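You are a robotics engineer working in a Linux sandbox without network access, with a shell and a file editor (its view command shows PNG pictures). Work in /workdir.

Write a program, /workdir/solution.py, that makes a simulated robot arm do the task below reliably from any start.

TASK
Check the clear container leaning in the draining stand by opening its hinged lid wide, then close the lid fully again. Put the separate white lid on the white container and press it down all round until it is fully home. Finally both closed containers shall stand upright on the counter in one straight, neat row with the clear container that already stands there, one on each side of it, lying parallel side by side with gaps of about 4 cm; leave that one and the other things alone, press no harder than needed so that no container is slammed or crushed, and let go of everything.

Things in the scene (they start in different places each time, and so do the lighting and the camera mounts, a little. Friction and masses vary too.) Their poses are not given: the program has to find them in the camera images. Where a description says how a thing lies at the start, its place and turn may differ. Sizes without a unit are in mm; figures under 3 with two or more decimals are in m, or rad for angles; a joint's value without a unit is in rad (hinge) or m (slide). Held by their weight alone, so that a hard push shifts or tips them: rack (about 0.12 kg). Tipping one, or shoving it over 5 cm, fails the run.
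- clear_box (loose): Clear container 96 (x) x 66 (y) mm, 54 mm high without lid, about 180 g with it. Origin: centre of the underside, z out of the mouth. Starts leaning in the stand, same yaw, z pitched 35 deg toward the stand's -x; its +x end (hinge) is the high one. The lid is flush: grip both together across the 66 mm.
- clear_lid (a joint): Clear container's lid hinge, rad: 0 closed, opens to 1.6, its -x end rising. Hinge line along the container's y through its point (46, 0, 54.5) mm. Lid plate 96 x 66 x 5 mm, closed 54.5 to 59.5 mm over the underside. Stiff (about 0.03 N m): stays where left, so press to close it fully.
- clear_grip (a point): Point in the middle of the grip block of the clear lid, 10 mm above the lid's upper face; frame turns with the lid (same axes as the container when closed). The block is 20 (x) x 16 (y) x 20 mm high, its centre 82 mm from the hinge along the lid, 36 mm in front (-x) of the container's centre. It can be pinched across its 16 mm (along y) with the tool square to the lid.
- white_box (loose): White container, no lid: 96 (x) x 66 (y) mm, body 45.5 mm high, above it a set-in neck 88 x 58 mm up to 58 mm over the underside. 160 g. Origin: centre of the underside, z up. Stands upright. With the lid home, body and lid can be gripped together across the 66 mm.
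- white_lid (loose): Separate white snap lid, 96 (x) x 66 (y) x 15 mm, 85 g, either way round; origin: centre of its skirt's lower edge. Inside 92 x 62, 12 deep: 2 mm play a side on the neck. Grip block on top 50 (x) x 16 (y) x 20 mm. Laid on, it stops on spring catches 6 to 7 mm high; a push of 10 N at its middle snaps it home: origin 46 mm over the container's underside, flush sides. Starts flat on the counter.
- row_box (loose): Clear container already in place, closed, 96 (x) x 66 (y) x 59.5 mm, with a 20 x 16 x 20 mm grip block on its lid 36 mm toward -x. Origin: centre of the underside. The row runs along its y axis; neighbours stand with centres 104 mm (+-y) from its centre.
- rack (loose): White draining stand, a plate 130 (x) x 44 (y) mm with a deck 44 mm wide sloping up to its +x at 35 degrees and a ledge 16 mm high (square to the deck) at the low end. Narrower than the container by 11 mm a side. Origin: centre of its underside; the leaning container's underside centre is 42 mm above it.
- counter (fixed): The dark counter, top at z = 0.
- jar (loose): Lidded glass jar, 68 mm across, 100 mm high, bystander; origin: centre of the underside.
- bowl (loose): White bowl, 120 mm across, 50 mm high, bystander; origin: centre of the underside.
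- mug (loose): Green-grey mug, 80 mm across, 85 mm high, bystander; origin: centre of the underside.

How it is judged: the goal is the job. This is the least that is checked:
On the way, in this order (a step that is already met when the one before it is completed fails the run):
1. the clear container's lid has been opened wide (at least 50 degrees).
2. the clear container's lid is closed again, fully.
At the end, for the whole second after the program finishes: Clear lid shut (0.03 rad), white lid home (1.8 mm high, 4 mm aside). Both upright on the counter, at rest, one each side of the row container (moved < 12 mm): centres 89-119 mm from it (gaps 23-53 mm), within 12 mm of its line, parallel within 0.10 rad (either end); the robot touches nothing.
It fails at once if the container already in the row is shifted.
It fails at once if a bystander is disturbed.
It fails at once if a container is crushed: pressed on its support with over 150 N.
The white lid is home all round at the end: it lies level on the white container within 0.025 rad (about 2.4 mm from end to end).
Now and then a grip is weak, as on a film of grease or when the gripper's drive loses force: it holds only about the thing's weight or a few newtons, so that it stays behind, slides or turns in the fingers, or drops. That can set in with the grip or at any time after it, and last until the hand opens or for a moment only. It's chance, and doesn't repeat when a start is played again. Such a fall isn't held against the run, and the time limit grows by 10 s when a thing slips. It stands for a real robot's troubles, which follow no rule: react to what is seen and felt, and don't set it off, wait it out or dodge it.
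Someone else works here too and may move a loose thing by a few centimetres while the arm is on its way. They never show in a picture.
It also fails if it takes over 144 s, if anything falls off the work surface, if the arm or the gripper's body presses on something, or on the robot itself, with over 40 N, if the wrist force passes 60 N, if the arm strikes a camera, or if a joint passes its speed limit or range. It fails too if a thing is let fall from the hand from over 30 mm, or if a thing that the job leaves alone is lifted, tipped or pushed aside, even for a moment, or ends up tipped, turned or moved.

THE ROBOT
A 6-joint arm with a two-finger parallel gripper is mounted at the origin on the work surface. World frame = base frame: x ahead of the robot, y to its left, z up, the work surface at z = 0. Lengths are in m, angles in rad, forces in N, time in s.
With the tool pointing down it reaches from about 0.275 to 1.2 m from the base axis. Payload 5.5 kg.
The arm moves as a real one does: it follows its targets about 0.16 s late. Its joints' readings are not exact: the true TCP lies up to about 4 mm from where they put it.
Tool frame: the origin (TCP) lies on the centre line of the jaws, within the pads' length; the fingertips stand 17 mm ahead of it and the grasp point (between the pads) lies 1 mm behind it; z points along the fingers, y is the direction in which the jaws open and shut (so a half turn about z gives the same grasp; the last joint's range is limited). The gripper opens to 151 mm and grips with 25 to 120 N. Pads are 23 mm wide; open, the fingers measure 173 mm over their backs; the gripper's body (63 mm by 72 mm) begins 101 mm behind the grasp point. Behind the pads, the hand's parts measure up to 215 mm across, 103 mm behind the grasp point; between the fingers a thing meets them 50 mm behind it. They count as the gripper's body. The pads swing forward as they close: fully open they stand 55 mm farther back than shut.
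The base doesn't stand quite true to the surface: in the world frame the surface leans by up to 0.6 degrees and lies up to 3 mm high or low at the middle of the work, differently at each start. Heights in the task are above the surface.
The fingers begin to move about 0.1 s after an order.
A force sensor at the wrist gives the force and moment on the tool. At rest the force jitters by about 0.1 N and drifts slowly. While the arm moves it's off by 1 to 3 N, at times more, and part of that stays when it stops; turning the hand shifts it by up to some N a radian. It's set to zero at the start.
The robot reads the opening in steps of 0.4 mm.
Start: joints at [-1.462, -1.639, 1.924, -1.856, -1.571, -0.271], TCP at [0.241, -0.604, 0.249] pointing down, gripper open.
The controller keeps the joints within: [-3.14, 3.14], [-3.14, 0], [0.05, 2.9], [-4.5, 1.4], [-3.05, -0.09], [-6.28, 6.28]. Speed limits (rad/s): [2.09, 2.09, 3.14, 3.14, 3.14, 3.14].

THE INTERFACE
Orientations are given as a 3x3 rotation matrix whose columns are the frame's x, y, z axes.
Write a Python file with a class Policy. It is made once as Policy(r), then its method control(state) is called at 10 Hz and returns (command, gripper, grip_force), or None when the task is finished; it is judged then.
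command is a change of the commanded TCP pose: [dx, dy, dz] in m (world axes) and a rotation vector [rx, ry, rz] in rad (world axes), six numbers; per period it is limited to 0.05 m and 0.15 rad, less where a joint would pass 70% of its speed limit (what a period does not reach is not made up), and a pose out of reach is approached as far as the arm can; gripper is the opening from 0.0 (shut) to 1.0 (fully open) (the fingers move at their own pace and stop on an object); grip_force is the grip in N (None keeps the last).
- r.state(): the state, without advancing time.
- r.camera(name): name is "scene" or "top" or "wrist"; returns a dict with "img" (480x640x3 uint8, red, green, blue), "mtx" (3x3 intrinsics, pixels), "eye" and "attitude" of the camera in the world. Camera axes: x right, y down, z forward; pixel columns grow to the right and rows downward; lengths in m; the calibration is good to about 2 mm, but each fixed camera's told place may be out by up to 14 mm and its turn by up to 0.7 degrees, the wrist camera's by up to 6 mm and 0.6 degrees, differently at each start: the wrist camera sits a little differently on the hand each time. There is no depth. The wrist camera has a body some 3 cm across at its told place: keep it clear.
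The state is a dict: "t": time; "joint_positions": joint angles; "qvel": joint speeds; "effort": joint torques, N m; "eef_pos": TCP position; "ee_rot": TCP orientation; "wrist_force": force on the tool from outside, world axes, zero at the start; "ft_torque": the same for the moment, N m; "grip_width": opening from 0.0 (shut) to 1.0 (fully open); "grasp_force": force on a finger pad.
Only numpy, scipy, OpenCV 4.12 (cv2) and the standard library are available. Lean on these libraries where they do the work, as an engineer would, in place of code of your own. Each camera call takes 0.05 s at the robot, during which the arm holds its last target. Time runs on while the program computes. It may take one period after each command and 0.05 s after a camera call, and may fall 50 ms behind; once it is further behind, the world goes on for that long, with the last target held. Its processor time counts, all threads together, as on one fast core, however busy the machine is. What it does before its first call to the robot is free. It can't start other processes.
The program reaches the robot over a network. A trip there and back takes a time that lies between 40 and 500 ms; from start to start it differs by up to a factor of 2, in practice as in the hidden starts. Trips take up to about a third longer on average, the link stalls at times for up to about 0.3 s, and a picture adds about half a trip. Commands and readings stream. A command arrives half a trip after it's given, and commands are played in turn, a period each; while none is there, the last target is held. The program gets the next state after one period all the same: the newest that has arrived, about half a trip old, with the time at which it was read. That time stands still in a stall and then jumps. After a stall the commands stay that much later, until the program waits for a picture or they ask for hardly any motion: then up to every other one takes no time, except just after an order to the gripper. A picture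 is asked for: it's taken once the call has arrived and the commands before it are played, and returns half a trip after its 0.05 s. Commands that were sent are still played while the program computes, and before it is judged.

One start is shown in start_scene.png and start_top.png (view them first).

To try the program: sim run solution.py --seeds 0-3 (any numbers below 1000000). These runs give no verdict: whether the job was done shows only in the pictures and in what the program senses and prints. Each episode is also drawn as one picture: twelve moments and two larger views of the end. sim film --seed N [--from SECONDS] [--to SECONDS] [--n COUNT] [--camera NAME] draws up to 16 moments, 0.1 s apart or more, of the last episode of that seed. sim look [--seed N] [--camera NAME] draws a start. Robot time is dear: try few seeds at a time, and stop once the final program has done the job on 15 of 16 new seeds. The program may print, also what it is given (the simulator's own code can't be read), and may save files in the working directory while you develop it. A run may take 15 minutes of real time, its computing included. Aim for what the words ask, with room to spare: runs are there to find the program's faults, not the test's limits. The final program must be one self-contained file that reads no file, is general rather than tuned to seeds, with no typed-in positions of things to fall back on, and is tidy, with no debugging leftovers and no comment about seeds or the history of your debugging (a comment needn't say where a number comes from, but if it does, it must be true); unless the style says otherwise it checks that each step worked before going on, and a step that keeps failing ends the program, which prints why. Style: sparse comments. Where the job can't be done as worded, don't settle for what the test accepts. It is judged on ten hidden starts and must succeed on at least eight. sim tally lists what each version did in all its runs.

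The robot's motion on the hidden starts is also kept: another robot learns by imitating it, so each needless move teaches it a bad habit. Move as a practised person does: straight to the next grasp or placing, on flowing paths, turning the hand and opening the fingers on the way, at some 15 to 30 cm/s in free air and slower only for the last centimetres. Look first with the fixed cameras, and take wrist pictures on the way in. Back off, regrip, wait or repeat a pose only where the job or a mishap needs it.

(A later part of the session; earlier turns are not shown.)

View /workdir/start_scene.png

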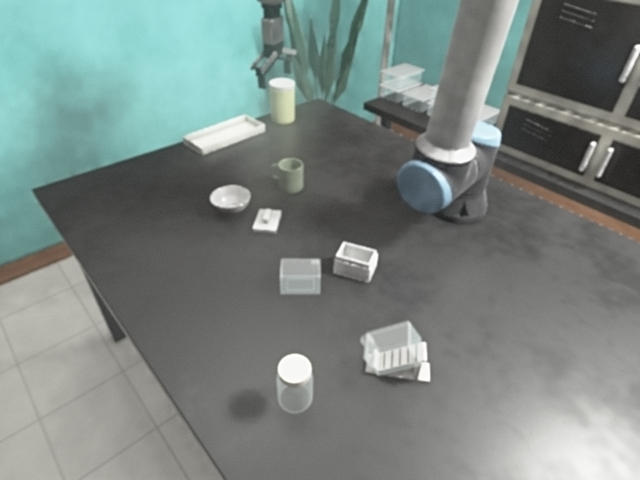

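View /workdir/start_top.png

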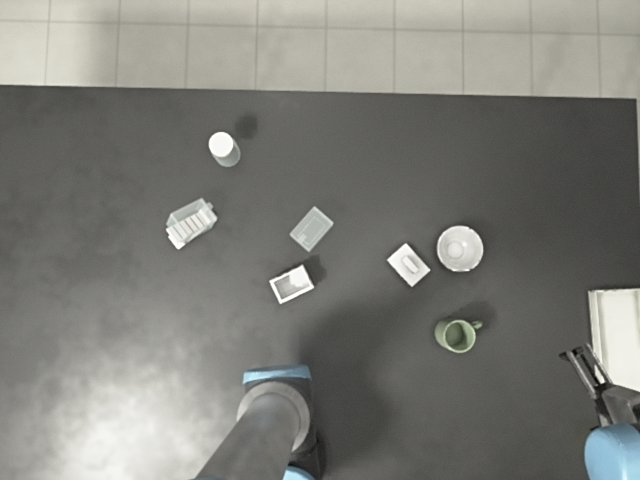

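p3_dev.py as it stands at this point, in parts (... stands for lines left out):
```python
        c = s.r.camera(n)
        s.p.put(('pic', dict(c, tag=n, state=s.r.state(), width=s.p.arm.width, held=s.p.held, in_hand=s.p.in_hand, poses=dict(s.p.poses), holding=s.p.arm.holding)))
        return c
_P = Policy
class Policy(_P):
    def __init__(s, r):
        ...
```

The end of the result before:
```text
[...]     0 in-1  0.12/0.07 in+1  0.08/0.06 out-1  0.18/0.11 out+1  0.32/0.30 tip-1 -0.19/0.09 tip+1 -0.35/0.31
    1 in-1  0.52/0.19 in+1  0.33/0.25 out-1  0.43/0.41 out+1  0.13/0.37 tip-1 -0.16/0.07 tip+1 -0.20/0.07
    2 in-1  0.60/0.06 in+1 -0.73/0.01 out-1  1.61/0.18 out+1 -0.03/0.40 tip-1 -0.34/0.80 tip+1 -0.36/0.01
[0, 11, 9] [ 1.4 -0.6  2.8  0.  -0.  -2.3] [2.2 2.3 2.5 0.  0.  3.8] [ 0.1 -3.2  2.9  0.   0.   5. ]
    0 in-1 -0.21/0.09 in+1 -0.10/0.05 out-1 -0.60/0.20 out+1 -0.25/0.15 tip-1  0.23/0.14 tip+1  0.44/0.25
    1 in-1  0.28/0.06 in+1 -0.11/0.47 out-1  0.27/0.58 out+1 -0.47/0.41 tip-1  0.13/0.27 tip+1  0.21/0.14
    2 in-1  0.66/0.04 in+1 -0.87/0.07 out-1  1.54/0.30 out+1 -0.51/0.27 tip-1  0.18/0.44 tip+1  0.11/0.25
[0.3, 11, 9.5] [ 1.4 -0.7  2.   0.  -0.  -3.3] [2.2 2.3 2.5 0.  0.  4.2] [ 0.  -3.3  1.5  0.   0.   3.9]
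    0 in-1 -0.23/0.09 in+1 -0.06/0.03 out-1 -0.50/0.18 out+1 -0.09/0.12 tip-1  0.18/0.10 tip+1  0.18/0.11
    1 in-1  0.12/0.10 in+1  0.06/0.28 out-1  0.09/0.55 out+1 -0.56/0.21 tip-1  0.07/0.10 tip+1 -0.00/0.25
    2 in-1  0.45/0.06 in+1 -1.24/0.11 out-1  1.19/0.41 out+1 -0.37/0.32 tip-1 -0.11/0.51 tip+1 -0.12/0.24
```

```bash
cd /workdir; python3 - <<'E'
s=open('p1_vision.py').read()
def rep(a,b):
    global s
    assert a in s,a
    s=s.replace(a,b)
a=s.index("            for other in self.blocks:"); b=s.index("            found.append(pick(edges, keep))")
s=s[:a]+'''            for other in self.blocks:
                if other.opaque and owner is None:
                    keep &= other.entry(eye, edges.point) > 0.99
                elif other.opaque and other is not owner:
                    keep &= np.isinf(other.entry(eye, edges.point + edges.dark * MM))
'''+s[b:]
rep("(x + s * 1.5, -19, 0), (x + s * 1.5, 19, 0)","(x + s * 1.7, -19, 0), (x + s * 1.7, 19, 0)")
rep("(-38, -19, 0, 19, 38)","span(36, 18)")
rep("Block((-54, 55), (-22, 22), (-4, 0), LEAN)]","Block((-48, 55), (-22, 22), (-4, 0), LEAN),\n               Block((-52, -48), (-22, 22), (-4, 16), LEAN)]")
rep("ring(34, 100)], cylinder=(35, 100)","ring(33, 100)], cylinder=(34, 100)")
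rep("CLEAR = Shape(clear_blocks())\n",'''CLEAR = Shape(clear_blocks())
CLEAR_BODY = Shape([Block(LONG, WIDE, (0, 54), opaque=False)])
CLEAR_LID = Shape([Block(LONG, WIDE, (54.5, 59.5), opaque=False), CLEAR.blocks[1]])
''')
a=s.index("def pad_edges"); b=s.index("def hand_parts")
s=s[:a]+'''def pad_edges(width):
    """Outline of the two fingertips as the wrist camera sees it, in the tool frame."""
    tip, edges = fingertip(width) / MM, []
    for s in (-1, 1):
        y, back = s * (width / 2 / MM + 0.2), s * (width / 2 / MM + 10.4)
        edges += [mark((11.5, y + s * 4, tip), (11.5, y + s * 9, tip), (-1, 0, 0), reverse=0.6, step=0.6 * MM),
                  mark((10.2, back, tip - 3), (10.2, back, tip - 28), (0, -s, 0), reverse=0.6, step=2 * MM)]
        if width > 50 * MM:
            edges.append(mark((11.5, y, tip), (-11.5, y, tip), (0, s, 0), reverse=0.6, step=1.5 * MM))
    return join(edges)


'''+s[b:]
rep("SIGMA = np.array([3 * MM] * 3 + [0.004] * 3)","SIGMA = np.array([3 * MM] * 3 + [0, 0, 0.003])  # the pads do not tell a tilt from a shift")
rep('''        """Leaves the view posed in the tool frame."""\n''','')
rep("self.seen, view.pose = matches, self.pose","self.seen = matches")
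rep('''def upright(pose):
    return shift(*pose[:3, 3]) @ turn("z", yaw_of(pose))
''','''def upright(pose, pivot=0.05):
    """The pose stood straight about the point at this height on its own axis."""
    return shift(*(pose @ (0, 0, pivot, 1))[:3]) @ turn("z", yaw_of(pose)) @ shift(z=-pivot)
''')
rep("FROM_AFAR = ","ASKEW = np.array([10 * MM, 10 * MM, 6 * MM, 0.05, 0.05, 0.2])\nFROM_AFAR = ")
open('p1_vision.py','w').write(s)

s=open('p2_task.py').read()
s=s[:s.index("class Arm:")]+'''class Arm:
    """Motions are generators that advance the commanded pose by one period at a time."""

    def __init__(self, state):
        self.state, self.width = state, OPENING
        self.aim = from_tool(self.actual)
        self.holding = None  # thickness of what is gripped
        self.last_hold = None  # tool pose when it was last felt
        self.rest = None  # vertical force with the arm standing still

    @property
    def tool(self):
        return to_tool(self.aim)

    @property
    def actual(self):
        return frame(self.state["ee_rot"], self.state["eef_pos"])

    @property
    def gap(self):
        return self.state["grip_width"] * OPENING

    def feel(self):
        if self.holding and self.gap < self.holding - 6 * MM:
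            self.holding = None
            raise Mishap("it slipped out of the fingers")
        self.last_hold = self.actual

    def tick(self):
        yield
        if self.rest is None:
            self.rest = self.state["wrist_force"][2]
        self.feel()

    def wait(self, periods):
        for _ in range(periods):
            yield from self.tick()

    def move(self, *legs, blend=5):
        """Pass through (tool pose, speed) legs without stopping, rounding the corners."""
        knots, times = [self.aim], [0.0]
        for tool, speed in legs:
            a, b = knots[-1], from_tool(tool, knots[-1])
            n = int(norm(b - a) / 0.3) + 1
            joints = np.unwrap([joint_angles(to_tool(v)) for v in np.linspace(a, b, n + 1)], axis=0)
            times.append(times[-1] + max(norm(b[:3] - a[:3]) / speed, norm(b[3:] - a[3:]) / TURN_RATE, 1e-3,
                                         (n * np.abs(np.diff(joints, axis=0)) / JOINT_RATES).max()))
            knots.append(b)
        clock = np.linspace(0, times[-1], int(np.ceil(times[-1] / PERIOD)) + 1)[1:]
        path = np.array([np.interp(clock, times, column) for column in np.transpose(knots)]).T
        path = np.vstack([[knots[0]] * (blend - 1), path, [knots[-1]] * (blend - 1)])
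        window = np.hanning(blend + 4)[2:-2]
        path = np.array([np.convolve(column, window / window.sum(), "valid") for column in path.T]).T
        before = norm(self.state["wrist_force"])
        for self.aim in path:
            yield from self.tick()
            if norm(self.state["wrist_force"]) > before + 25:
                self.aim = from_tool(self.actual, self.aim)
                raise Mishap("the hand ran into something")

    def press(self, expected, depth, force):
        """Go down until the force is felt, at most to depth below the expected height.

        Returns how far above the expected height that was, or None. The command leads the measured height
        only by a millimetre or two, which bounds the force whatever the link's delay.
        """
        floor = expected - depth
        for _ in range(300):
            z, push = self.state["eef_pos"][2], self.state["wrist_force"][2] - self.rest
            if push > force + 4 * (z > self.aim[2] + 2.5 * MM):
                self.aim[2] = z - force / STIFFNESS
                yield from self.tick()
                return z - expected
            if z < floor + 0.5 * MM:
                break
            lead = np.clip(0.55 * (z - expected), 1.1 * MM, 2.2 * MM)
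            self.aim[2] = max(min(self.aim[2], z - lead), self.aim[2] - lead / 4, floor)
            yield from self.tick()
        return None

    def grip(self, thickness):
        self.width = 0.0
        for _ in range(20):
            yield from self.tick()
            if self.gap < thickness - 4 * MM or self.gap < thickness + 2 * MM and self.state["grasp_force"] > 1:
                break
        if abs(self.gap - thickness) > 4 * MM:
            raise Mishap(f"the fingers closed to {self.gap / MM:.0f} mm instead of {thickness / MM:.0f}")
        self.holding = thickness

    def release(self, width):
        periods = 3 + int((width - self.gap) / (25 * MM))
        self.holding, self.width = None, width
        yield from self.wait(periods)


# ---------------------------------------------------------------- the job

# The tool's pose in a thing's frame, and the openings when holding, coming in and letting go.
Grip = namedtuple("Grip", "pose thickness approach leave")


def make_grip(x, tips, thickness, approach, leave, yaw=0.0):
    """All in mm; tips is the height of the fingertips over the thing's origin."""
    pose = shift(x * MM, 0, tips * MM + fingertip(thickness * MM)) @ turn("z", yaw) @ FLIP
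    return Grip(pose, thickness * MM, approach * MM, leave * MM)


def hand_points(width):
    """Points all over the hand, in the tool frame."""
    parts = hand_parts(width)
    return np.concatenate(parts + [(p[:, None] + p).reshape(-1, 3)[1::5] / 2 for p in parts])


ACROSS = make_grip(0, 28, 66, 86, 78)
ENDWISE = make_grip(0, 32, 96, 116, 108, np.pi / 2)
CLEAR_PINCH = make_grip(-36, 64.5, 16, 40, 36)
LID_PINCH = make_grip(0, 19, 16, 40, 36)
HOME, RIM = 46 * MM, 58 * MM
PITCH = 104 * MM
WIDE_OPEN = 1.17
HALF_TURN = turn("z", np.pi)
GOOD = 0.5
TRIES = 4


class Policy:
    def __init__(self, r):
        self.r, self.mount, self.script, self.arm = r, Mount(), self.job(), None
        self.shapes = dict(rack=FULL_RACK, row=CLEAR, white=WHITE_BOX, lid=WHITE_LID, jar=JAR, bowl=BOWL, mug=MUG)
        self.poses = {}
        self.exact = set()  # things the wrist camera has located
        self.lost = set()  # things that must be searched for
        self.done = set()
        self.sides = {}  # direction from the row container to each place
        self.held, self.in_hand, self.doubt = None, None, 0.0
        self.lid_ajar, self.was_opened = False, False

    def control(self, state):
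        self.arm = self.arm or Arm(state)
        self.arm.state, before = state, self.arm.tool
        try:
            next(self.script)
        except StopIteration:
            return None
        after = self.arm.tool
        return np.r_[after[:3, 3] - before[:3, 3], rotvec(after @ inv(before))], self.arm.width / OPENING, GRIP_FORCE

    def say(self, text):
        print(f"{self.arm.state['t']:6.1f} s  {text}")

    def job(self):
        """Work through the steps; a mishap may undo earlier ones, which are then taken again."""
        try:
            self.look_around()
            steps, failures, shaken = self.plan(), Counter(), False
            while step := next((s for s in steps if s not in self.done), None):
                try:
                    if shaken:
                        shaken = False
                        yield from self.back_off()
                    yield from step()
                    self.done.add(step)
                except Mishap as mishap:
                    self.say(f"{step.__name__}: {mishap}")
                    failures[step], shaken = failures[step] + 1, True
                    if failures[step] == TRIES:
                        raise GiveUp(f"{step.__name__} keeps failing") from mishap
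            self.say("done")
        except GiveUp as reason:
            self.say(f"giving up: {reason}")

    def back_off(self):
        if self.held and not self.arm.holding:
            self.poses[self.held] = self.arm.last_hold @ self.in_hand
            self.lost.add(self.held)
            self.held = None
        if not self.held:
            yield from self.arm.release(max(self.arm.gap + 12 * MM, 40 * MM))
            yield from self.arm.move((self.arm.tool @ shift(z=-30 * MM), APPROACH), blend=3)

    # ------------------------------------------------------------ seeing

    def look_around(self):
        top, scene = View(self.r.camera("top")), View(self.r.camera("scene"))
        self.look()
        fits = survey(top, scene, self.shapes)
        missing = [name for name in self.shapes if name not in fits or fits[name].quality < 0.2]
        if missing:
            raise GiveUp(f"cannot see the {', '.join(missing)}")
        self.poses = {name: fit.pose for name, fit in fits.items()}

    def look(self):
        """A wrist picture with the mount corrected and the hand and its load masked."""
        view = View(self.r.camera("wrist"))
        self.arm.state, self.arm.rest = self.r.state(), None
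        self.arm.feel()
        told = inv(self.arm.actual) @ view.pose if self.mount.told is None else self.mount.told
        tool = view.pose @ inv(told)
        if not self.held and abs(self.arm.gap - self.arm.width) < MM:
            self.mount.update(view, told, self.arm.width)
        view.pose = self.mount.pose
        for part in hand_parts(self.arm.gap):
            view.hide(part)
        if self.held:
            self.measure_held(view)
            for block in self.shapes[self.held].blocks:
                view.hide(apply(self.in_hand, block.corners))
        view.pose = tool @ self.mount.pose
        return view

    def measure_held(self, view):
        """Find where the held thing sits between the fingers; the view is posed in the tool frame."""
        shape, expected = self.shapes[self.held], self.in_hand
        axes = np.abs(expected[:3, :3].T)
        firm = view.refine(shape, expected, np.r_[axes @ (2 * MM, 2 * MM, 0.6 * MM), axes @ (0.003, 0.003, 0.005)],
                           (4, 3, 2))
        loose = view.locate(shape, [turn("y", a) @ expected for a in span(0.8, 0.1)],
                            grid(span(21 * MM, 3 * MM), [0], np.arange(-9, 34, 3) * MM),
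                            np.r_[axes @ (5 * MM, 1 * MM, 5 * MM), axes @ (0.005, 0.1, 0.005)], 2, 2)
        fit = loose if loose.quality > firm.quality + 0.08 else firm
        slid = norm(apply(fit.pose, shape.points) - apply(expected, shape.points), axis=1).max()
        #D self.say(f"held {firm.quality:.2f} {loose.quality:.2f} {(inv(expected) @ firm.pose)[:3, 3] / MM} {rotvec(inv(expected) @ firm.pose)} | {(inv(expected) @ loose.pose)[:3, 3] / MM} {rotvec(inv(expected) @ loose.pose)}")
        if fit.quality < 0.35:
            self.doubt = 30 * MM
            self.say(f"cannot see how the {self.held} sits in the hand")
            return
        if slid > 4 * MM:
            self.say(f"the {self.held} has slid {slid / MM:.0f} mm in the fingers")
        self.in_hand, self.doubt = fit.pose, 5 * MM * (slid > 4 * MM)

    def find(self, view, name, radius=70 * MM, shape=None):
        """Refit a thing near where it was last seen."""
        shape, guess = shape or self.shapes[name], self.poses[name]
        guess, sigma = (upright(guess), ON_COUNTER) if tilt_of(guess) < 0.06 else (guess, ASKEW)
        yaws = np.add.outer([0, np.pi], span(0.08, 0.08)).ravel() if name == "row" else span(0.4, 0.08)
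        fit = view.locate(shape, [guess @ turn("z", a) for a in yaws], plane_moves(radius, 5 * MM), sigma, 2, 2)
        #D self.say(f"{name} {fit.quality:.2f} {fit.pose[:3, 3] / MM} yaw {yaw_of(fit.pose):.3f} moved {(fit.pose - guess)[:3, 3] / MM} {rotvec(inv(guess) @ fit.pose)}")
        if fit.quality < GOOD - 0.1 * (shape is FULL_RACK):
            self.lost.add(name)
            raise Mishap(f"the {name} is not where it was")
        if name == "row" and name not in self.exact:
            for other in set(self.poses) - self.exact:
                self.poses[other] = shift(*(fit.pose - guess)[:3, 3]) @ self.poses[other]
        self.poses[name] = fit.pose
        self.exact.add(name)
        return fit.pose

    def refit_neighbours(self, view, centre, skip):
        """Update the things in sight that stand close to this place."""
        for name in set(self.poses) - {self.held, *skip}:
            shape, pose = self.shapes[name], self.poses[name]
            near = shape.distance(apply(inv(pose), centre[None, :3, 3] + (0, 0, 0.03)))[0] < 0.1
            if near and view.shows(view.project(apply(pose, shape.points))).mean() > 0.6:
                radius = 50 * MM if name in ("white", "lid") else 25 * MM
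                fit = view.locate(shape, [pose], plane_moves(radius, 5 * MM), FROM_AFAR, 2, 1)
                #D self.say(f"  neighbour {name} {fit.quality:.2f} {(fit.pose - pose)[:3, 3] / MM}")
                if fit.quality > GOOD:
                    self.poses[name] = fit.pose
                    self.exact.add(name)

    def lid_angle(self, view, box, most):
        angles = np.arange(0, most, 0.015)
        poses = [box @ swung(a) for a in angles]
        return angles[np.argmax([view.quality(view.edges(CLEAR_LID, p), p) for p in poses])]

    def seek(self, name):
        """Search from above for a thing that has been dropped or moved."""
        if name not in self.lost:
            return
        spot = self.poses[name][:2, 3]
        yield from self.travel(to_tool(np.r_[spot, 0.2, self.arm.aim[3], 0, 0]) @ shift(-0.02), 20 * MM)
        view = self.look()
        for other in set(self.poses) - self.lost - {"rack", "white" if name == "lid" else None}:
            view.hide(apply(self.poses[other], self.shapes[other].points))
        ground = shift(*spot, self.poses["row"][2, 3])
        options = [(self.shapes[name], ground)]
        if name == "lid":
            options.append((WHITE_LID, raised(ground, RIM - 4 * MM)))
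        if self.shapes[name] is WHITE_SHUT:
            options.append((WHITE_BOX, ground))
        fits = [(view.locate(shape, [pose @ turn("z", a) for a in span(3.1, 0.1)], plane_moves(0.11, 6 * MM),
                             ASKEW if name == "lid" else ON_COUNTER, 2, 4), shape) for shape, pose in options]
        if name == "clear" and norm(spot - self.poses["rack"][:2, 3]) < 0.15:
            lean = view.locate(RACK, [self.poses["rack"]], plane_moves(20 * MM, 4 * MM), ON_COUNTER, 2, 1).pose @ LEAN
            centres = [lean @ turn("z", a) @ turn("y", b) for a in span(0.3, 0.1) for b in span(0.2, 0.1)]
            moves = grid(span(20 * MM, 4 * MM), span(16 * MM, 4 * MM), [0, 6 * MM]) @ lean[:3, :3].T
            fits.append((view.locate(CLEAR, centres, moves, ASKEW, 2), CLEAR))
        fit, shape = max(fits, key=lambda pair: pair[0].quality)
        #D self.say(f"seek {[round(f.quality, 2) for f, _ in fits]} {fit.pose[:3, 3] / MM} {tilt_of(fit.pose):.2f}")
        if fit.quality < GOOD:
            raise Mishap(f"cannot find the {name}")
        self.poses[name] = fit.pose
        self.lost.discard(name)
        if shape is not self.shapes[name]:
            self.lost.add("lid")
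            self.unlid(ground)
            raise Mishap("the white lid has come off")

    def unlid(self, lid):
        self.shapes["white"], self.poses["lid"] = WHITE_BOX, lid
        self.done -= {self.lid_white, self.place_white}

    # ------------------------------------------------------------ planning

    def clearance(self, points, skip=()):
        """Distance from each point to the nearest thing."""
        return np.min([self.shapes[name].distance(apply(inv(pose), points))
                       for name, pose in self.poses.items() if name not in skip and name != self.held], 0)

    def slot(self, name, side, grip, skip=()):
        """The container's place beside the row, nudged if something is in the way, and the room it has there."""
        row = upright(self.poses["row"])
        place = row @ shift(y=np.sign(row[:3, 1] @ side) * PITCH)
        if place[:2, 0] @ place[:2, 3] < 0:  # the arm swings the lid best with the hinge at the far end
            place = place @ HALF_TURN
        points = apply(place, np.vstack([CLEAR.points, apply(grip.pose, hand_points(grip.leave))]))
        skip = (name, *skip)
        room = self.clearance(points, skip)
        if room.min() > 8 * MM:
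            return place, room.min()
        points = points[room < 25 * MM]
        nudges = grid(span(9 * MM, 1.5 * MM), span(12 * MM, 2 * MM), [0]) @ row[:3, :3].T
        room = self.clearance((points + nudges[:, None]).reshape(-1, 3), skip).reshape(len(nudges), -1).min(1)
        best = np.argmax(np.minimum(room, 5 * MM) - 0.2 * norm(nudges, axis=1))
        return shift(*nudges[best]) @ place, room[best]

    def white_grip(self, side):
        """The grip for carrying the white container: across it, unless the hand has more room endwise."""
        def room(grip):
            hand = apply(self.poses["white"] @ grip.pose, hand_points(grip.approach))
            return min(self.clearance(hand, ("white", "lid")).min(), self.slot("white", side, grip, ("lid",))[1])

        return ACROSS if room(ACROSS) > min(5 * MM, room(ENDWISE) - MM) else ENDWISE

    def plan(self):
        """Choose which container goes on which side; the white one goes first only if it has to."""
        options = []
        for sign, white_first in itertools.product((-1, 1), (False, True)):
            side = sign * self.poses["row"][:3, 1]
            clear, clear_room = self.slot("clear", side, ACROSS, ("lid", "white") if white_first else ())
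            white, white_room = self.slot("white", -side, self.white_grip(-side), ("lid",))
            way = norm((clear - self.poses["rack"])[:2, 3]) + norm((white - self.poses["white"])[:2, 3])
            squeeze = max(8 * MM - clear_room, 0) + 0.7 * max(8 * MM - white_room, 0)
            options.append((way + white_first + 1000 * squeeze, sign, white_first, min(clear_room, white_room)))
        _, sign, white_first, room = min(options)
        #D self.say(f"plan {sign} {white_first} {room / MM:.1f}")
        if room <= 0:
            raise GiveUp("something that must be left alone stands where the row has to go")
        self.sides = dict(clear=sign * self.poses["row"][:3, 1], white=-sign * self.poses["row"][:3, 1])
        clear, white = [self.place_clear, self.check_clear], [self.lid_white, self.place_white]
        return (white + clear if white_first else clear + white) + [self.inspect]

    def travel(self, goal, lift=0.0):
        """Go to the tool pose in an arch that is no higher than the things on the way call for."""
        body, margin = hand_points(max(self.arm.gap, self.arm.width)), 18 * MM
        if self.held:
            body, margin = np.vstack([body, apply(self.in_hand, self.shapes[self.held].points)]), 28 * MM
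        start, end = self.arm.aim + (0, 0, lift, 0, 0, 0), from_tool(goal, self.arm.aim)
        way = np.linspace(start, end, int(norm((end - start)[:2]) / 0.035) + 2)
        for v in way:
            points = apply(to_tool(v), body)
            points = points[points[:, 2] < 0.17]
            while len(points) and self.clearance(points).min() < margin:
                points[:, 2] += 8 * MM
                v[2] += 8 * MM
        for i, j in itertools.combinations(range(len(way)), 2):
            way[i:j + 1, 2] = np.maximum(way[i:j + 1, 2], np.linspace(way[i, 2], way[j, 2], j - i + 1))
        legs = [(to_tool(v), TRAVEL) for v in way[1:]]
        yield from self.arm.move((to_tool(way[0]), LIFT), *legs, (goal, LIFT))

    def nearest(self, pose, grip):
        """The symmetric thing's pose, either way round, whichever turns the hand less."""
        return min(pose, pose @ HALF_TURN, key=lambda p: abs(from_tool(p @ grip, self.arm.aim)[3] - self.arm.aim[3]))

    def sight(self, points):
        """Directions in which the wrist camera sees points given in the tool frame."""
        local = apply(inv(self.mount.pose), points)
        return local[:, :2] / local[:, 2:]

    def viewpoint(self, box, above):
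        """A pose on the way to the white container from which the camera sees it past the hand and the lid."""
        blockers = hand_parts(self.arm.gap) + [apply(self.in_hand, WHITE_LID.points)]
        hulls, options = [Delaunay(self.sight(part)) for part in blockers], []
        offsets = grid(span(0.1, 0.02), span(0.1, 0.02), [0])
        points = apply(inv(above), WHITE_BOX.points[::3] * (1.1, 1.15, 1)) - offsets[:, None]
        rays = self.sight(points.reshape(-1, 3))
        seen = np.all([h.find_simplex(rays) < 0 for h in hulls] + [(np.abs(rays) < (0.68, 0.5)).all(1)], 0)
        for pose in box, box @ HALF_TURN:
            turning = abs(from_tool(pose @ above, self.arm.aim)[3] - self.arm.aim[3])
            for offset, share in zip(offsets, seen.reshape(len(offsets), -1).mean(1)):
                tool = pose @ above @ shift(*offset)
                way = norm(tool[:2, 3] - self.arm.aim[:2]) + 1.3 * norm(offset)
                options.append((way + 0.15 * turning + max(0.92 - share, 0), tool))
        return min(options, key=lambda option: option[0])[1]

    # ------------------------------------------------------------ handling

    def take(self, name, pose, grip, clear_of):
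        """Come straight in along the fingers from clear_of away, and close them."""
        goal = pose @ grip.pose
        yield from self.arm.move((goal @ shift(z=-clear_of), LIFT), (goal @ shift(z=-8 * MM), APPROACH), (goal, GENTLE))
        self.in_hand, self.grip = inv(grip.pose), grip
        yield from self.arm.grip(grip.thickness)
        self.held = name

    def pick(self, name, grip, height, clear_of):
        """Go to a thing, look at it from height above the grip, and take it."""
        def facing(pose):
            pose = upright(pose) if tilt_of(pose) < 0.06 else pose
            return pose if tilt_of(pose) > 0.06 and name == "clear" else self.nearest(pose, grip.pose)

        self.arm.width = grip.approach
        yield from self.seek(name)
        yield from self.travel(raised(facing(self.poses[name]) @ grip.pose, height) @ shift(-0.015), 15 * MM)
        yield from self.take(name, facing(self.find(self.look(), name)), grip, clear_of)

    def set_down(self):
        """Carry the held container to its place in the row, stand it there by touch and let go."""
        name = self.held

        def goal():
            place, room = self.slot(name, self.sides[name], self.grip)
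            return (self.nearest(place, inv(self.in_hand)) if name == "white" else place) @ inv(self.in_hand), room

        yield from self.travel(raised(goal()[0], 75 * MM), 25 * MM)
        view = self.look()
        self.find(view, "row")
        self.refit_neighbours(view, goal()[0] @ self.in_hand, ["row"])
        tool, room = goal()
        #D self.say(f"room {room / MM:.1f}")
        if room < MM:
            raise Mishap("its place in the row is not free")
        above = 3.5 * MM + self.doubt
        yield from self.arm.move((raised(tool, 65 * MM), APPROACH), (raised(tool, above + 8 * MM), APPROACH),
                                 (raised(tool, above), GENTLE))
        touch = yield from self.arm.press(tool[2, 3], 20 * MM, 2.5)
        #D self.say(f"touch {touch and touch / MM}")
        self.poses[name], self.held = raised(tool, max(touch or 0, -3 * MM)) @ self.in_hand, None
        yield from self.arm.release(self.grip.leave)

    def misplaced(self, name):
        row, pose = self.poses["row"], self.poses[name]
        along, across, _ = np.abs((inv(upright(row)) @ pose)[:3, 3])
        #D self.say(f"  {name} in row: {along / MM:.1f} {across / MM:.1f} {wrap(yaw_of(pose) - yaw_of(row), np.pi):.3f}")
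        return along > 11 * MM or abs(across - PITCH) > 14 * MM or abs(wrap(yaw_of(pose) - yaw_of(row), np.pi)) > 0.07

    # ------------------------------------------------------------ steps

    def place_clear(self):
        if self.shapes["rack"] is FULL_RACK:
            self.arm.width = ACROSS.approach
            yield from self.seek("rack")
            yield from self.travel(self.poses["rack"] @ LEAN @ shift(z=85 * MM) @ ACROSS.pose, 15 * MM)
            self.poses["clear"] = self.find(self.look(), "rack") @ LEAN
            self.shapes.update(rack=RACK, clear=CLEAR)
            self.exact.add("clear")
            yield from self.take("clear", self.poses["clear"], ACROSS, 60 * MM)
        elif not self.held:
            yield from self.pick("clear", ACROSS, 85 * MM, 60 * MM)
        yield from self.set_down()

    def check_clear(self):
        """Swing the lid wide open by its block, shut it again and press it home."""
        if self.lid_ajar or "clear" in self.lost:
            over = self.poses["clear"] @ shift(0, 0, 0.2) @ FLIP
            yield from self.arm.move((raised(self.arm.tool, max(0.2 - self.arm.aim[2], 0)), LIFT), (over, TRAVEL))
            view = self.look()
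            box = upright(self.find(view, "clear", 40 * MM, CLEAR_BODY))
            self.lost.discard("clear")
            angle = self.lid_angle(view, box, 1.62)
        else:
            over = raised(self.poses["clear"] @ CLEAR_PINCH.pose, 10 * MM)
            yield from self.travel(over) if norm(over[:2, 3] - self.arm.aim[:2]) > 0.06 else \\
                self.arm.move((raised(self.arm.tool, over[2, 3] - self.arm.aim[2] - 8 * MM), LIFT), (over, APPROACH))
            view = self.look()
            box, angle = upright(self.find(view, "clear", 40 * MM)), 0.0
        #D self.say(f"angle {angle} {self.lid_angle(view, box, 0.2)}")
        if self.misplaced("clear") and angle < 0.1:
            self.done.discard(self.place_clear)
            raise Mishap("the clear container does not stand in the row")

        def arc(start, end):
            """Carried a little high, so that the hinge is never pressed onto the counter."""
            return [(raised(box @ swung(a) @ CLEAR_PINCH.pose, 1.5 * MM), 0.08) for a in np.linspace(start, end, 13)[1:]]

        self.arm.width, pinch = CLEAR_PINCH.approach, box @ swung(angle) @ CLEAR_PINCH.pose
        lead_in = [(pinch @ shift(z=-45 * MM), LIFT)] if self.lid_ajar else []
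        yield from self.arm.move(*lead_in, (pinch, GENTLE), blend=3)
        self.lid_ajar = True
        yield from self.arm.grip(CLEAR_PINCH.thickness)
        if not self.was_opened:
            yield from self.arm.move(*arc(angle, WIDE_OPEN))
            yield from self.arm.wait(3)
            #D if APEX: self.r.camera("scene")
            angle = WIDE_OPEN
        yield from self.arm.move(*arc(angle, 0.03), (raised(box @ CLEAR_PINCH.pose, 2 * MM) @ turn("y", 0.01), GENTLE))
        self.was_opened = True
        shut = yield from self.arm.press((box @ CLEAR_PINCH.pose)[2, 3], 9 * MM, 4)
        #D self.say(f"shut {shut and shut / MM}")
        if shut is None:
            raise Mishap("the clear lid gave no resistance")
        self.lid_ajar = False
        yield from self.arm.release(CLEAR_PINCH.leave)

    def lid_white(self):
        """Lay the lid on the white container and press it home in its middle."""
        if not self.held:
            yield from self.seek("white")
            yield from self.pick("lid", LID_PINCH, 80 * MM, 28 * MM)
        yield from self.seek("white")
        above = shift(z=RIM + 30 * MM) @ LID_PINCH.pose
        yield from self.travel(self.viewpoint(upright(self.poses["white"]), above), 20 * MM)
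        view = self.look()
        box = self.nearest(upright(self.find(view, "white"), RIM), inv(self.in_hand))
        self.refit_neighbours(view, box, ["white"])
        home, drop = box @ shift(z=HOME) @ inv(self.in_hand), RIM - HOME
        yield from self.arm.move((raised(home, drop + 20 * MM), LIFT), (raised(home, drop + 10 * MM), APPROACH),
                                 (raised(home, drop + 2.5 * MM + self.doubt / 2), GENTLE))
        stop = yield from self.arm.press(home[2, 3], 9 * MM, 14)
        #D self.say(f"home {stop and stop / MM}")
        if stop is None or stop > 3 * MM + self.doubt / 2:
            raise Mishap("the white lid did not go home")
        del self.poses["lid"]
        self.shapes["white"], self.poses["white"], self.held = WHITE_SHUT, box, None
        self.fresh_grip = self.white_grip(self.sides["white"])
        yield from self.arm.release(self.fresh_grip.approach)

    def check_white_lid(self, view):
        """Raises a Mishap if the lid stands proud or askew."""
        box = upright(self.poses["white"])
        lid = view.refine(WHITE_LID, box @ shift(z=HOME), ASKEW, (4, 3, 2))
        offset = inv(box) @ lid.pose
        #D self.say(f"  lid check {lid.quality:.2f} {offset[:3, 3] / MM} {rotvec(offset)}")

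    def place_white(self):
        if not self.held:
            grip = self.white_grip(self.sides["white"])
            if grip is ACROSS and self.arm.width == grip.approach and "white" not in self.lost:
                view = self.look()
                self.check_white_lid(view)
                box = self.nearest(upright(self.find(view, "white", 20 * MM)), grip.pose)
                yield from self.take("white", box, grip, 35 * MM)
            else:
                yield from self.pick("white", grip, 70 * MM, 55 * MM)
        yield from self.set_down()

    def inspect(self):
        """Withdraw to where the whole row is in sight, and check it."""
        row = self.nearest(upright(self.poses["row"]), FLIP)
        spot = (row @ (-0.03, 0, 0.17, 1))[:3]
        spot[:2] += 0.3 * (self.arm.aim[:2] - row[:2, 3])
        yield from self.travel(frame((row @ FLIP)[:3, :3], spot), 25 * MM)
        view = self.look()
        self.find(view, "row")
        for name, step in ("white", self.place_white), ("clear", self.place_clear):
            self.done.discard(step)
            self.find(view, name, 50 * MM)
            if self.misplaced(name):
                raise Mishap(f"the {name} container does not stand in the row")
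            self.done.add(step)
        self.check_white_lid(view)
        #D self.say(f"angle {self.lid_angle(view, self.poses['clear'], 0.2)}")
'''
s=s.replace("TRAVEL, APPROACH, GENTLE = 0.27, 0.13, 0.05","TRAVEL, LIFT, APPROACH, GENTLE = 0.28, 0.18, 0.13, 0.05")
open('p2_task.py','w').write(s)
E
sed -i 's/from collections import namedtuple/from collections import Counter, namedtuple/' p1_vision.py
sed -i 's/^_P = Policy/APEX = True\n&/' p3_dev.py
sed -i 's|^cd /workdir;.*|cd /workdir; cat p1_vision.py p2_task.py \| grep -v "^ *#D " > solution.py; cat p1_vision.py p2_task.py p3_dev.py $2 \| sed "s/#D //" > dev.py|' run.sh
./run.sh 0-3
```

```text
seed 0: ran (48.27 s, 1.77 s of it while the program computed)
  peaks (forces smoothed over 0.04 s; joint_speed as a share of its limit): {'wrist_N': 15.9, 'joint_speed': 0.46}
  printed:
    data/run_1799218982636777.pkl
       1.3 s  plan 1 False 15.4
       6.5 s  rack 0.84 [475.451 295.324   4.086] yaw 1.827 moved [-11.147  -3.629   2.505] [ 0.007 -0.005  0.007]
      11.7 s  held 0.54 0.55 [ 0.107  0.022 -0.663] [ 0.  0. -0.] | [-1.165  0.142 -6.281] [-0.004  0.031  0.003]
      11.7 s  row 0.68 [662.074 -81.586  -0.982] yaw -0.884 moved [-7.323  1.773 -1.508] [0.    0.003 0.013]
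      11.7 s  room 15.3
      14.1 s  touch 2.371747388212976
      15.9 s  clear 0.80 [742.803 -15.137   0.176] yaw -0.881 moved [ 0.252  0.586 -1.214] [ 0.003 -0.     0.002]
      15.9 s  angle 0.0 0.0
      15.9 s    clear in row: 0.3 104.6 0.002
      23.2 s  shut 0.2808157287495644
      26.0 s  lid 0.78 [ 424.399 -139.404    3.095] yaw -0.561 moved [ 2.904 -4.207  3.486] [0.    0.001 0.007]
      29.8 s  held 0.81 0.81 [-0.036  0.711 -1.274] [0.001 0.002 0.006] | [-0.283  0.668 -1.769] [0.001 0.008 0.007]
      29.8 s  white 0.81 [ 533.909 -306.396    0.303] yaw -3.050 moved [ 3.251 -0.326  1.226] [-0.009  0.002  0.012]
      37.1 s  home 0.2540906264795195
      38.2 s    lid check 0.82 [ 0.622 -0.252 46.594] [ 0.013  0.004 -0.004]
      38.2 s  white 0.89 [ 534.449 -307.127    0.869] yaw 0.088 moved [ 0.623 -0.222  0.569] [ 0.002  0.001 -0.004]
      41.6 s  held 0.68 0.68 [-0.36   0.237 -1.04 ] [ 0.002 -0.003 -0.   ] | [-0.375  0.254 -1.42 ] [ 0.004 -0.004  0.001]
      41.6 s  row 0.77 [663.623 -81.791   0.17 ] yaw -0.892 moved [ 1.472 -0.101  1.153] [ 0.008 -0.    -0.008]
      41.6 s  room 15.5
      44.7 s  touch 0.8227854865993228
      46.7 s  row 0.80 [662.906 -82.021   0.244] yaw -0.890 moved [-0.409  0.001  0.076] [0.001 0.004 0.002]
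      46.7 s  white 0.88 [ 583.944 -145.699    0.954] yaw -0.888 moved [ 1.583  1.61  -0.037] [0.007 0.    0.004]
      46.7 s    white in row: 0.4 101.4 0.002
      46.7 s  clear 0.75 [745.729 -14.648   0.888] yaw -0.885 moved [3.057 0.567 0.712] [ 0.004 -0.001 -0.004]
      46.7 s    clear in row: 0.4 106.8 0.005
      46.7 s    lid check 0.71 [-0.753 -0.654 44.267] [-0.009  0.028 -0.006]
      46.7 s  angle 0.0
      46.7 s  done
seed 1: ran (61.98 s, 1.71 s of it while the program computed)
  peaks (forces smoothed over 0.04 s; joint_speed as a share of its limit): {'wrist_N': 38.1, 'joint_speed': 0.51}
  printed:
    data/run_1799218982638659.pkl
       1.9 s  plan 1 False 15.4
       7.2 s  rack 0.83 [493.643 213.436  -1.611] yaw 2.517 moved [ 11.946 -17.136  -1.715] [ 0.006  0.002 -0.004]
      11.8 s  held 0.47 0.50 [-0.872  1.114  0.57 ] [ 0.001 -0.002  0.004] | [ 0.635  0.43  -9.055] [-0.001 -0.228  0.004]
      11.8 s  row 0.65 [681.848 -47.723  -7.934] yaw -1.817 moved [ 11.469 -17.755  -8.022] [-0.001 -0.004 -0.002]
      11.8 s  room 15.3
      13.7 s  touch 6.372090451099196
      15.7 s  clear 0.83 [784.674 -74.266  -5.362] yaw 1.326 moved [ 1.861 -1.391 -3.8  ] [0.002 0.    0.001]
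      15.7 s  angle 0.0 0.0
      15.7 s    clear in row: 0.9 106.1 0.001
      23.9 s  shut 0.2867769820098509
      26.4 s  lid 0.77 [ 522.096 -227.276   -0.592] yaw -1.542 moved [ 1.347 -2.551  6.243] [-0.001 -0.001 -0.001]
      31.2 s  held 0.81 0.81 [-0.058  0.58  -1.016] [ 0.001 -0.     0.002] | [-0.098  0.572 -1.22 ] [ 0.001 -0.001  0.002]
      31.2 s  white 0.66 [521.716 -61.023  -1.685] yaw -2.809 moved [4.205 0.726 6.863] [-0.001  0.006 -0.006]
      38.7 s  home 3.499085819453629
      38.7 s  lid_white: the white lid did not go home
      40.4 s  held 0.56 0.85 [ 0.38  -0.436  0.877] [ 0.    -0.001  0.003] | [ 2.773 -0.385 -0.247] [ 0.    -0.096  0.   ]
      40.4 s  the lid has slid 6 mm in the fingers
      40.4 s  white 0.82 [517.332 -62.602  -0.06 ] yaw -2.808 moved [-4.108 -1.409  1.626] [ 0.002 -0.005  0.001]
      50.5 s  home -1.501918777969055
      51.7 s    lid check 0.77 [-0.429  0.495 45.309] [-0.002 -0.002  0.004]
      51.7 s  white 0.88 [517.951 -62.788  -0.694] yaw -2.804 moved [ 0.419 -0.407 -0.633] [-0.    -0.003  0.004]
      55.5 s  held 0.71 0.72 [ 0.766  0.534 -0.782] [ 0.    -0.011 -0.001] | [ 0.854  0.455 -1.332] [-0.    -0.016  0.   ]
      55.5 s  row 0.81 [685.246 -47.1    -3.914] yaw -1.817 moved [3.306 0.462 4.021] [ 0.001  0.    -0.   ]
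      55.5 s  room 15.4
      58.2 s  touch 2.0378310223001654
      60.3 s  row 0.79 [684.861 -46.42   -4.627] yaw -1.817 moved [-0.352  0.69  -0.713] [-0.     0.004  0.   ]
      60.3 s  white 0.84 [585.03  -20.774  -2.447] yaw -1.809 moved [ 0.683  0.993 -0.572] [-0.008  0.001  0.008]
      60.3 s    white in row: 0.8 103.1 0.008
      60.3 s  clear 0.62 [786.654 -73.434  -5.846] yaw 1.324 moved [ 1.87   0.836 -0.484] [ 0.003 -0.002 -0.001]
      60.3 s    clear in row: 1.2 105.3 -0.000
      60.3 s    lid check 0.79 [-1.157 -3.045 40.002] [-0.14   0.036 -0.002]
      60.3 s  angle 0.0
      60.3 s  done
seed 2: ran (57.2 s, 1.83 s of it while the program computed)
  peaks (forces smoothed over 0.04 s; joint_speed as a share of its limit): {'wrist_N': 16.9, 'joint_speed': 0.51}; upsets: ['white_box was moved 19 mm at 34.3 s']
  printed:
    data/run_1799218982637788.pkl
       1.8 s  plan 1 False 15.2
       7.5 s  rack 0.86 [574.417 264.236  -1.436] yaw 2.180 moved [-11.012  -2.101  -2.438] [-0.007 -0.006  0.   ]
      14.6 s  held 0.50 0.50 [-0.269  0.272 -0.632] [-0.     0.     0.001] | [-0.346  0.233 -1.174] [-0.001  0.001  0.002]
      14.6 s  row 0.64 [653.71   13.536  -3.492] yaw 3.140 moved [-14.361  -0.88   -4.18 ] [ 0.001 -0.002  3.141]
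      14.6 s    neighbour jar 0.03 [-0.059 -2.07  -0.013]
      14.6 s  room 15.3
      18.2 s  touch 1.0640022777054918
      20.3 s  clear 0.84 [654.512 116.992  -2.265] yaw -0.003 moved [ 0.572 -0.47   0.163] [ 0.001 -0.003 -0.001]
      20.3 s  angle 0.0 0.0
      20.3 s    clear in row: 0.6 103.5 -0.001
      28.4 s  shut 0.3247420297465414
      31.1 s  lid 0.79 [495.641  -8.39   -0.325] yaw -0.858 moved [3.861 1.057 2.931] [-0.001 -0.001 -0.007]
      35.1 s  held 0.92 0.93 [ 0.139  0.675 -1.715] [0.001 0.003 0.001] | [-0.034  0.594 -2.169] [0.    0.009 0.001]
      35.1 s  white 0.73 [ 528.21  -283.36    -2.534] yaw -2.946 moved [19.399 -8.707  0.939] [-0.001  0.001  0.003]
      45.0 s  home -1.376729398621948
      46.2 s    lid check 0.83 [ 0.522 -0.516 44.868] [ 0.004  0.004 -0.002]
      46.2 s  white 0.89 [ 528.905 -283.786   -3.583] yaw 0.195 moved [ 0.711 -0.354 -1.049] [ 0.001 -0.002 -0.001]
      50.1 s  held 0.73 0.72 [-0.056  0.489 -0.888] [ 0.001 -0.002  0.003] | [-0.042  0.403 -1.434] [ 0.001 -0.005  0.004]
      50.1 s  row 0.80 [655.736  13.893  -3.966] yaw 0.004 moved [ 2.001  0.43  -0.474] [-0.001 -0.005 -3.135]
      50.1 s  room 15.4
      53.4 s  touch 1.1289722513257785
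      55.5 s  row 0.81 [655.486  13.216  -2.283] yaw 0.003 moved [-0.203 -0.532  1.683] [ 0.001  0.002 -0.001]
      55.5 s  white 0.80 [656.187 -89.75   -1.389] yaw 0.001 moved [0.068 0.501 1.448] [-0.002 -0.003 -0.003]
      55.5 s    white in row: 0.3 102.9 -0.002
      55.5 s  clear 0.72 [656.851 117.67   -2.491] yaw -0.006 moved [ 2.48   0.735 -0.225] [-0.    -0.001 -0.003]
      55.5 s    clear in row: 1.6 104.5 -0.009
      55.5 s    lid check 0.64 [-0.691 -0.56  44.738] [-0.021  0.023 -0.006]
      55.5 s  angle 0.0
      55.5 s  done
seed 3: ran (51.91 s, 1.62 s of it while the program computed)
  peaks (forces smoothed over 0.04 s; joint_speed as a share of its limit): {'wrist_N': 17.29, 'joint_speed': 0.52}; upsets: ['white_box was moved 25 mm at 4.9 s']
  printed:
    data/run_1799218982637885.pkl
       1.5 s  plan 1 False 15.4
       6.4 s  rack 0.81 [529.53  207.768  -4.968] yaw 2.419 moved [ 1.627  9.962 -5.471] [-0.013  0.002 -0.003]
      12.4 s  held 0.49 0.49 [ 0.325  0.345 -1.426] [ 0.     0.    -0.002] | [ 0.278  0.321 -2.235] [ 0.    -0.011 -0.002]
      12.4 s  row 0.62 [551.169 -23.557  -4.383] yaw 2.599 moved [ 0.641 12.464 -4.916] [0.   0.   3.14]
      12.4 s  room 15.4
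      16.5 s  touch -0.5122385647182495
      18.4 s  clear 0.81 [605.096  65.563  -4.519] yaw -0.544 moved [0.263 0.035 0.377] [ 0.002 -0.004 -0.002]
      18.4 s  angle 0.0 0.0
      18.4 s    clear in row: 0.2 104.2 -0.002
      25.8 s  shut 0.23573421671721495
      28.3 s  lid 0.91 [ 481.399 -191.972   -4.553] yaw -1.147 moved [ 2.217 -2.228 -0.758] [-0.     0.003  0.   ]
      32.0 s  held 0.77 0.78 [ 0.446  0.913 -0.725] [ 0.001 -0.001  0.007] | [-2.313  0.876  3.265] [0.    0.176 0.008]
      32.0 s  white 0.81 [418.052  78.274  -2.292] yaw -0.347 moved [-11.004  18.399   2.821] [ 0.011 -0.003 -0.003]
      41.0 s  home -1.9833639485158927
      42.1 s    lid check 0.83 [ 1.148  0.087 44.769] [ 0.009 -0.    -0.003]
      42.1 s  white 0.92 [418.942  77.415  -3.456] yaw -0.350 moved [ 1.288 -0.347 -1.16 ] [ 0.002 -0.002 -0.002]
      45.6 s  held 0.64 0.65 [ 0.231  0.575 -1.126] [ 0.002 -0.009  0.001] | [ 0.303  0.576 -1.832] [ 0.004 -0.013  0.002]
      45.6 s  row 0.78 [551.945 -24.302  -5.846] yaw -0.540 moved [ 0.772 -0.743 -1.463] [-0.003 -0.007 -3.14 ]
      45.6 s  room 15.4
      48.3 s  touch 1.6422984673169354
      50.3 s  row 0.80 [551.336 -24.666  -4.05 ] yaw -0.542 moved [-0.422 -0.226  1.797] [ 0.001  0.001 -0.002]
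      50.3 s  white 0.86 [ 498.778 -111.68    -4.348] yaw -0.539 moved [ 0.512  1.949 -0.144] [ 0.004 -0.004  0.002]
      50.3 s    white in row: 0.2 101.6 0.004
      50.3 s  clear 0.67 [606.14   70.584 -13.706] yaw -0.549 moved [ 1.258  4.989 -9.186] [ 0.    -0.002 -0.005]
      50.3 s    clear in row: 2.3 109.9 -0.007
      50.3 s    lid check 0.69 [-0.745 -0.84  44.057] [-0.023  0.023 -0.004]
      50.3 s  angle 0.0
      50.3 s  done
seed 0 drawn, picture: /workdir/pics/film_31_0.png
seed 1 drawn, picture: /workdir/pics/film_31_1.png
seed 2 drawn, picture: /workdir/pics/film_31_2.png
seed 3 drawn, picture: /workdir/pics/film_31_3.png
4 run
```

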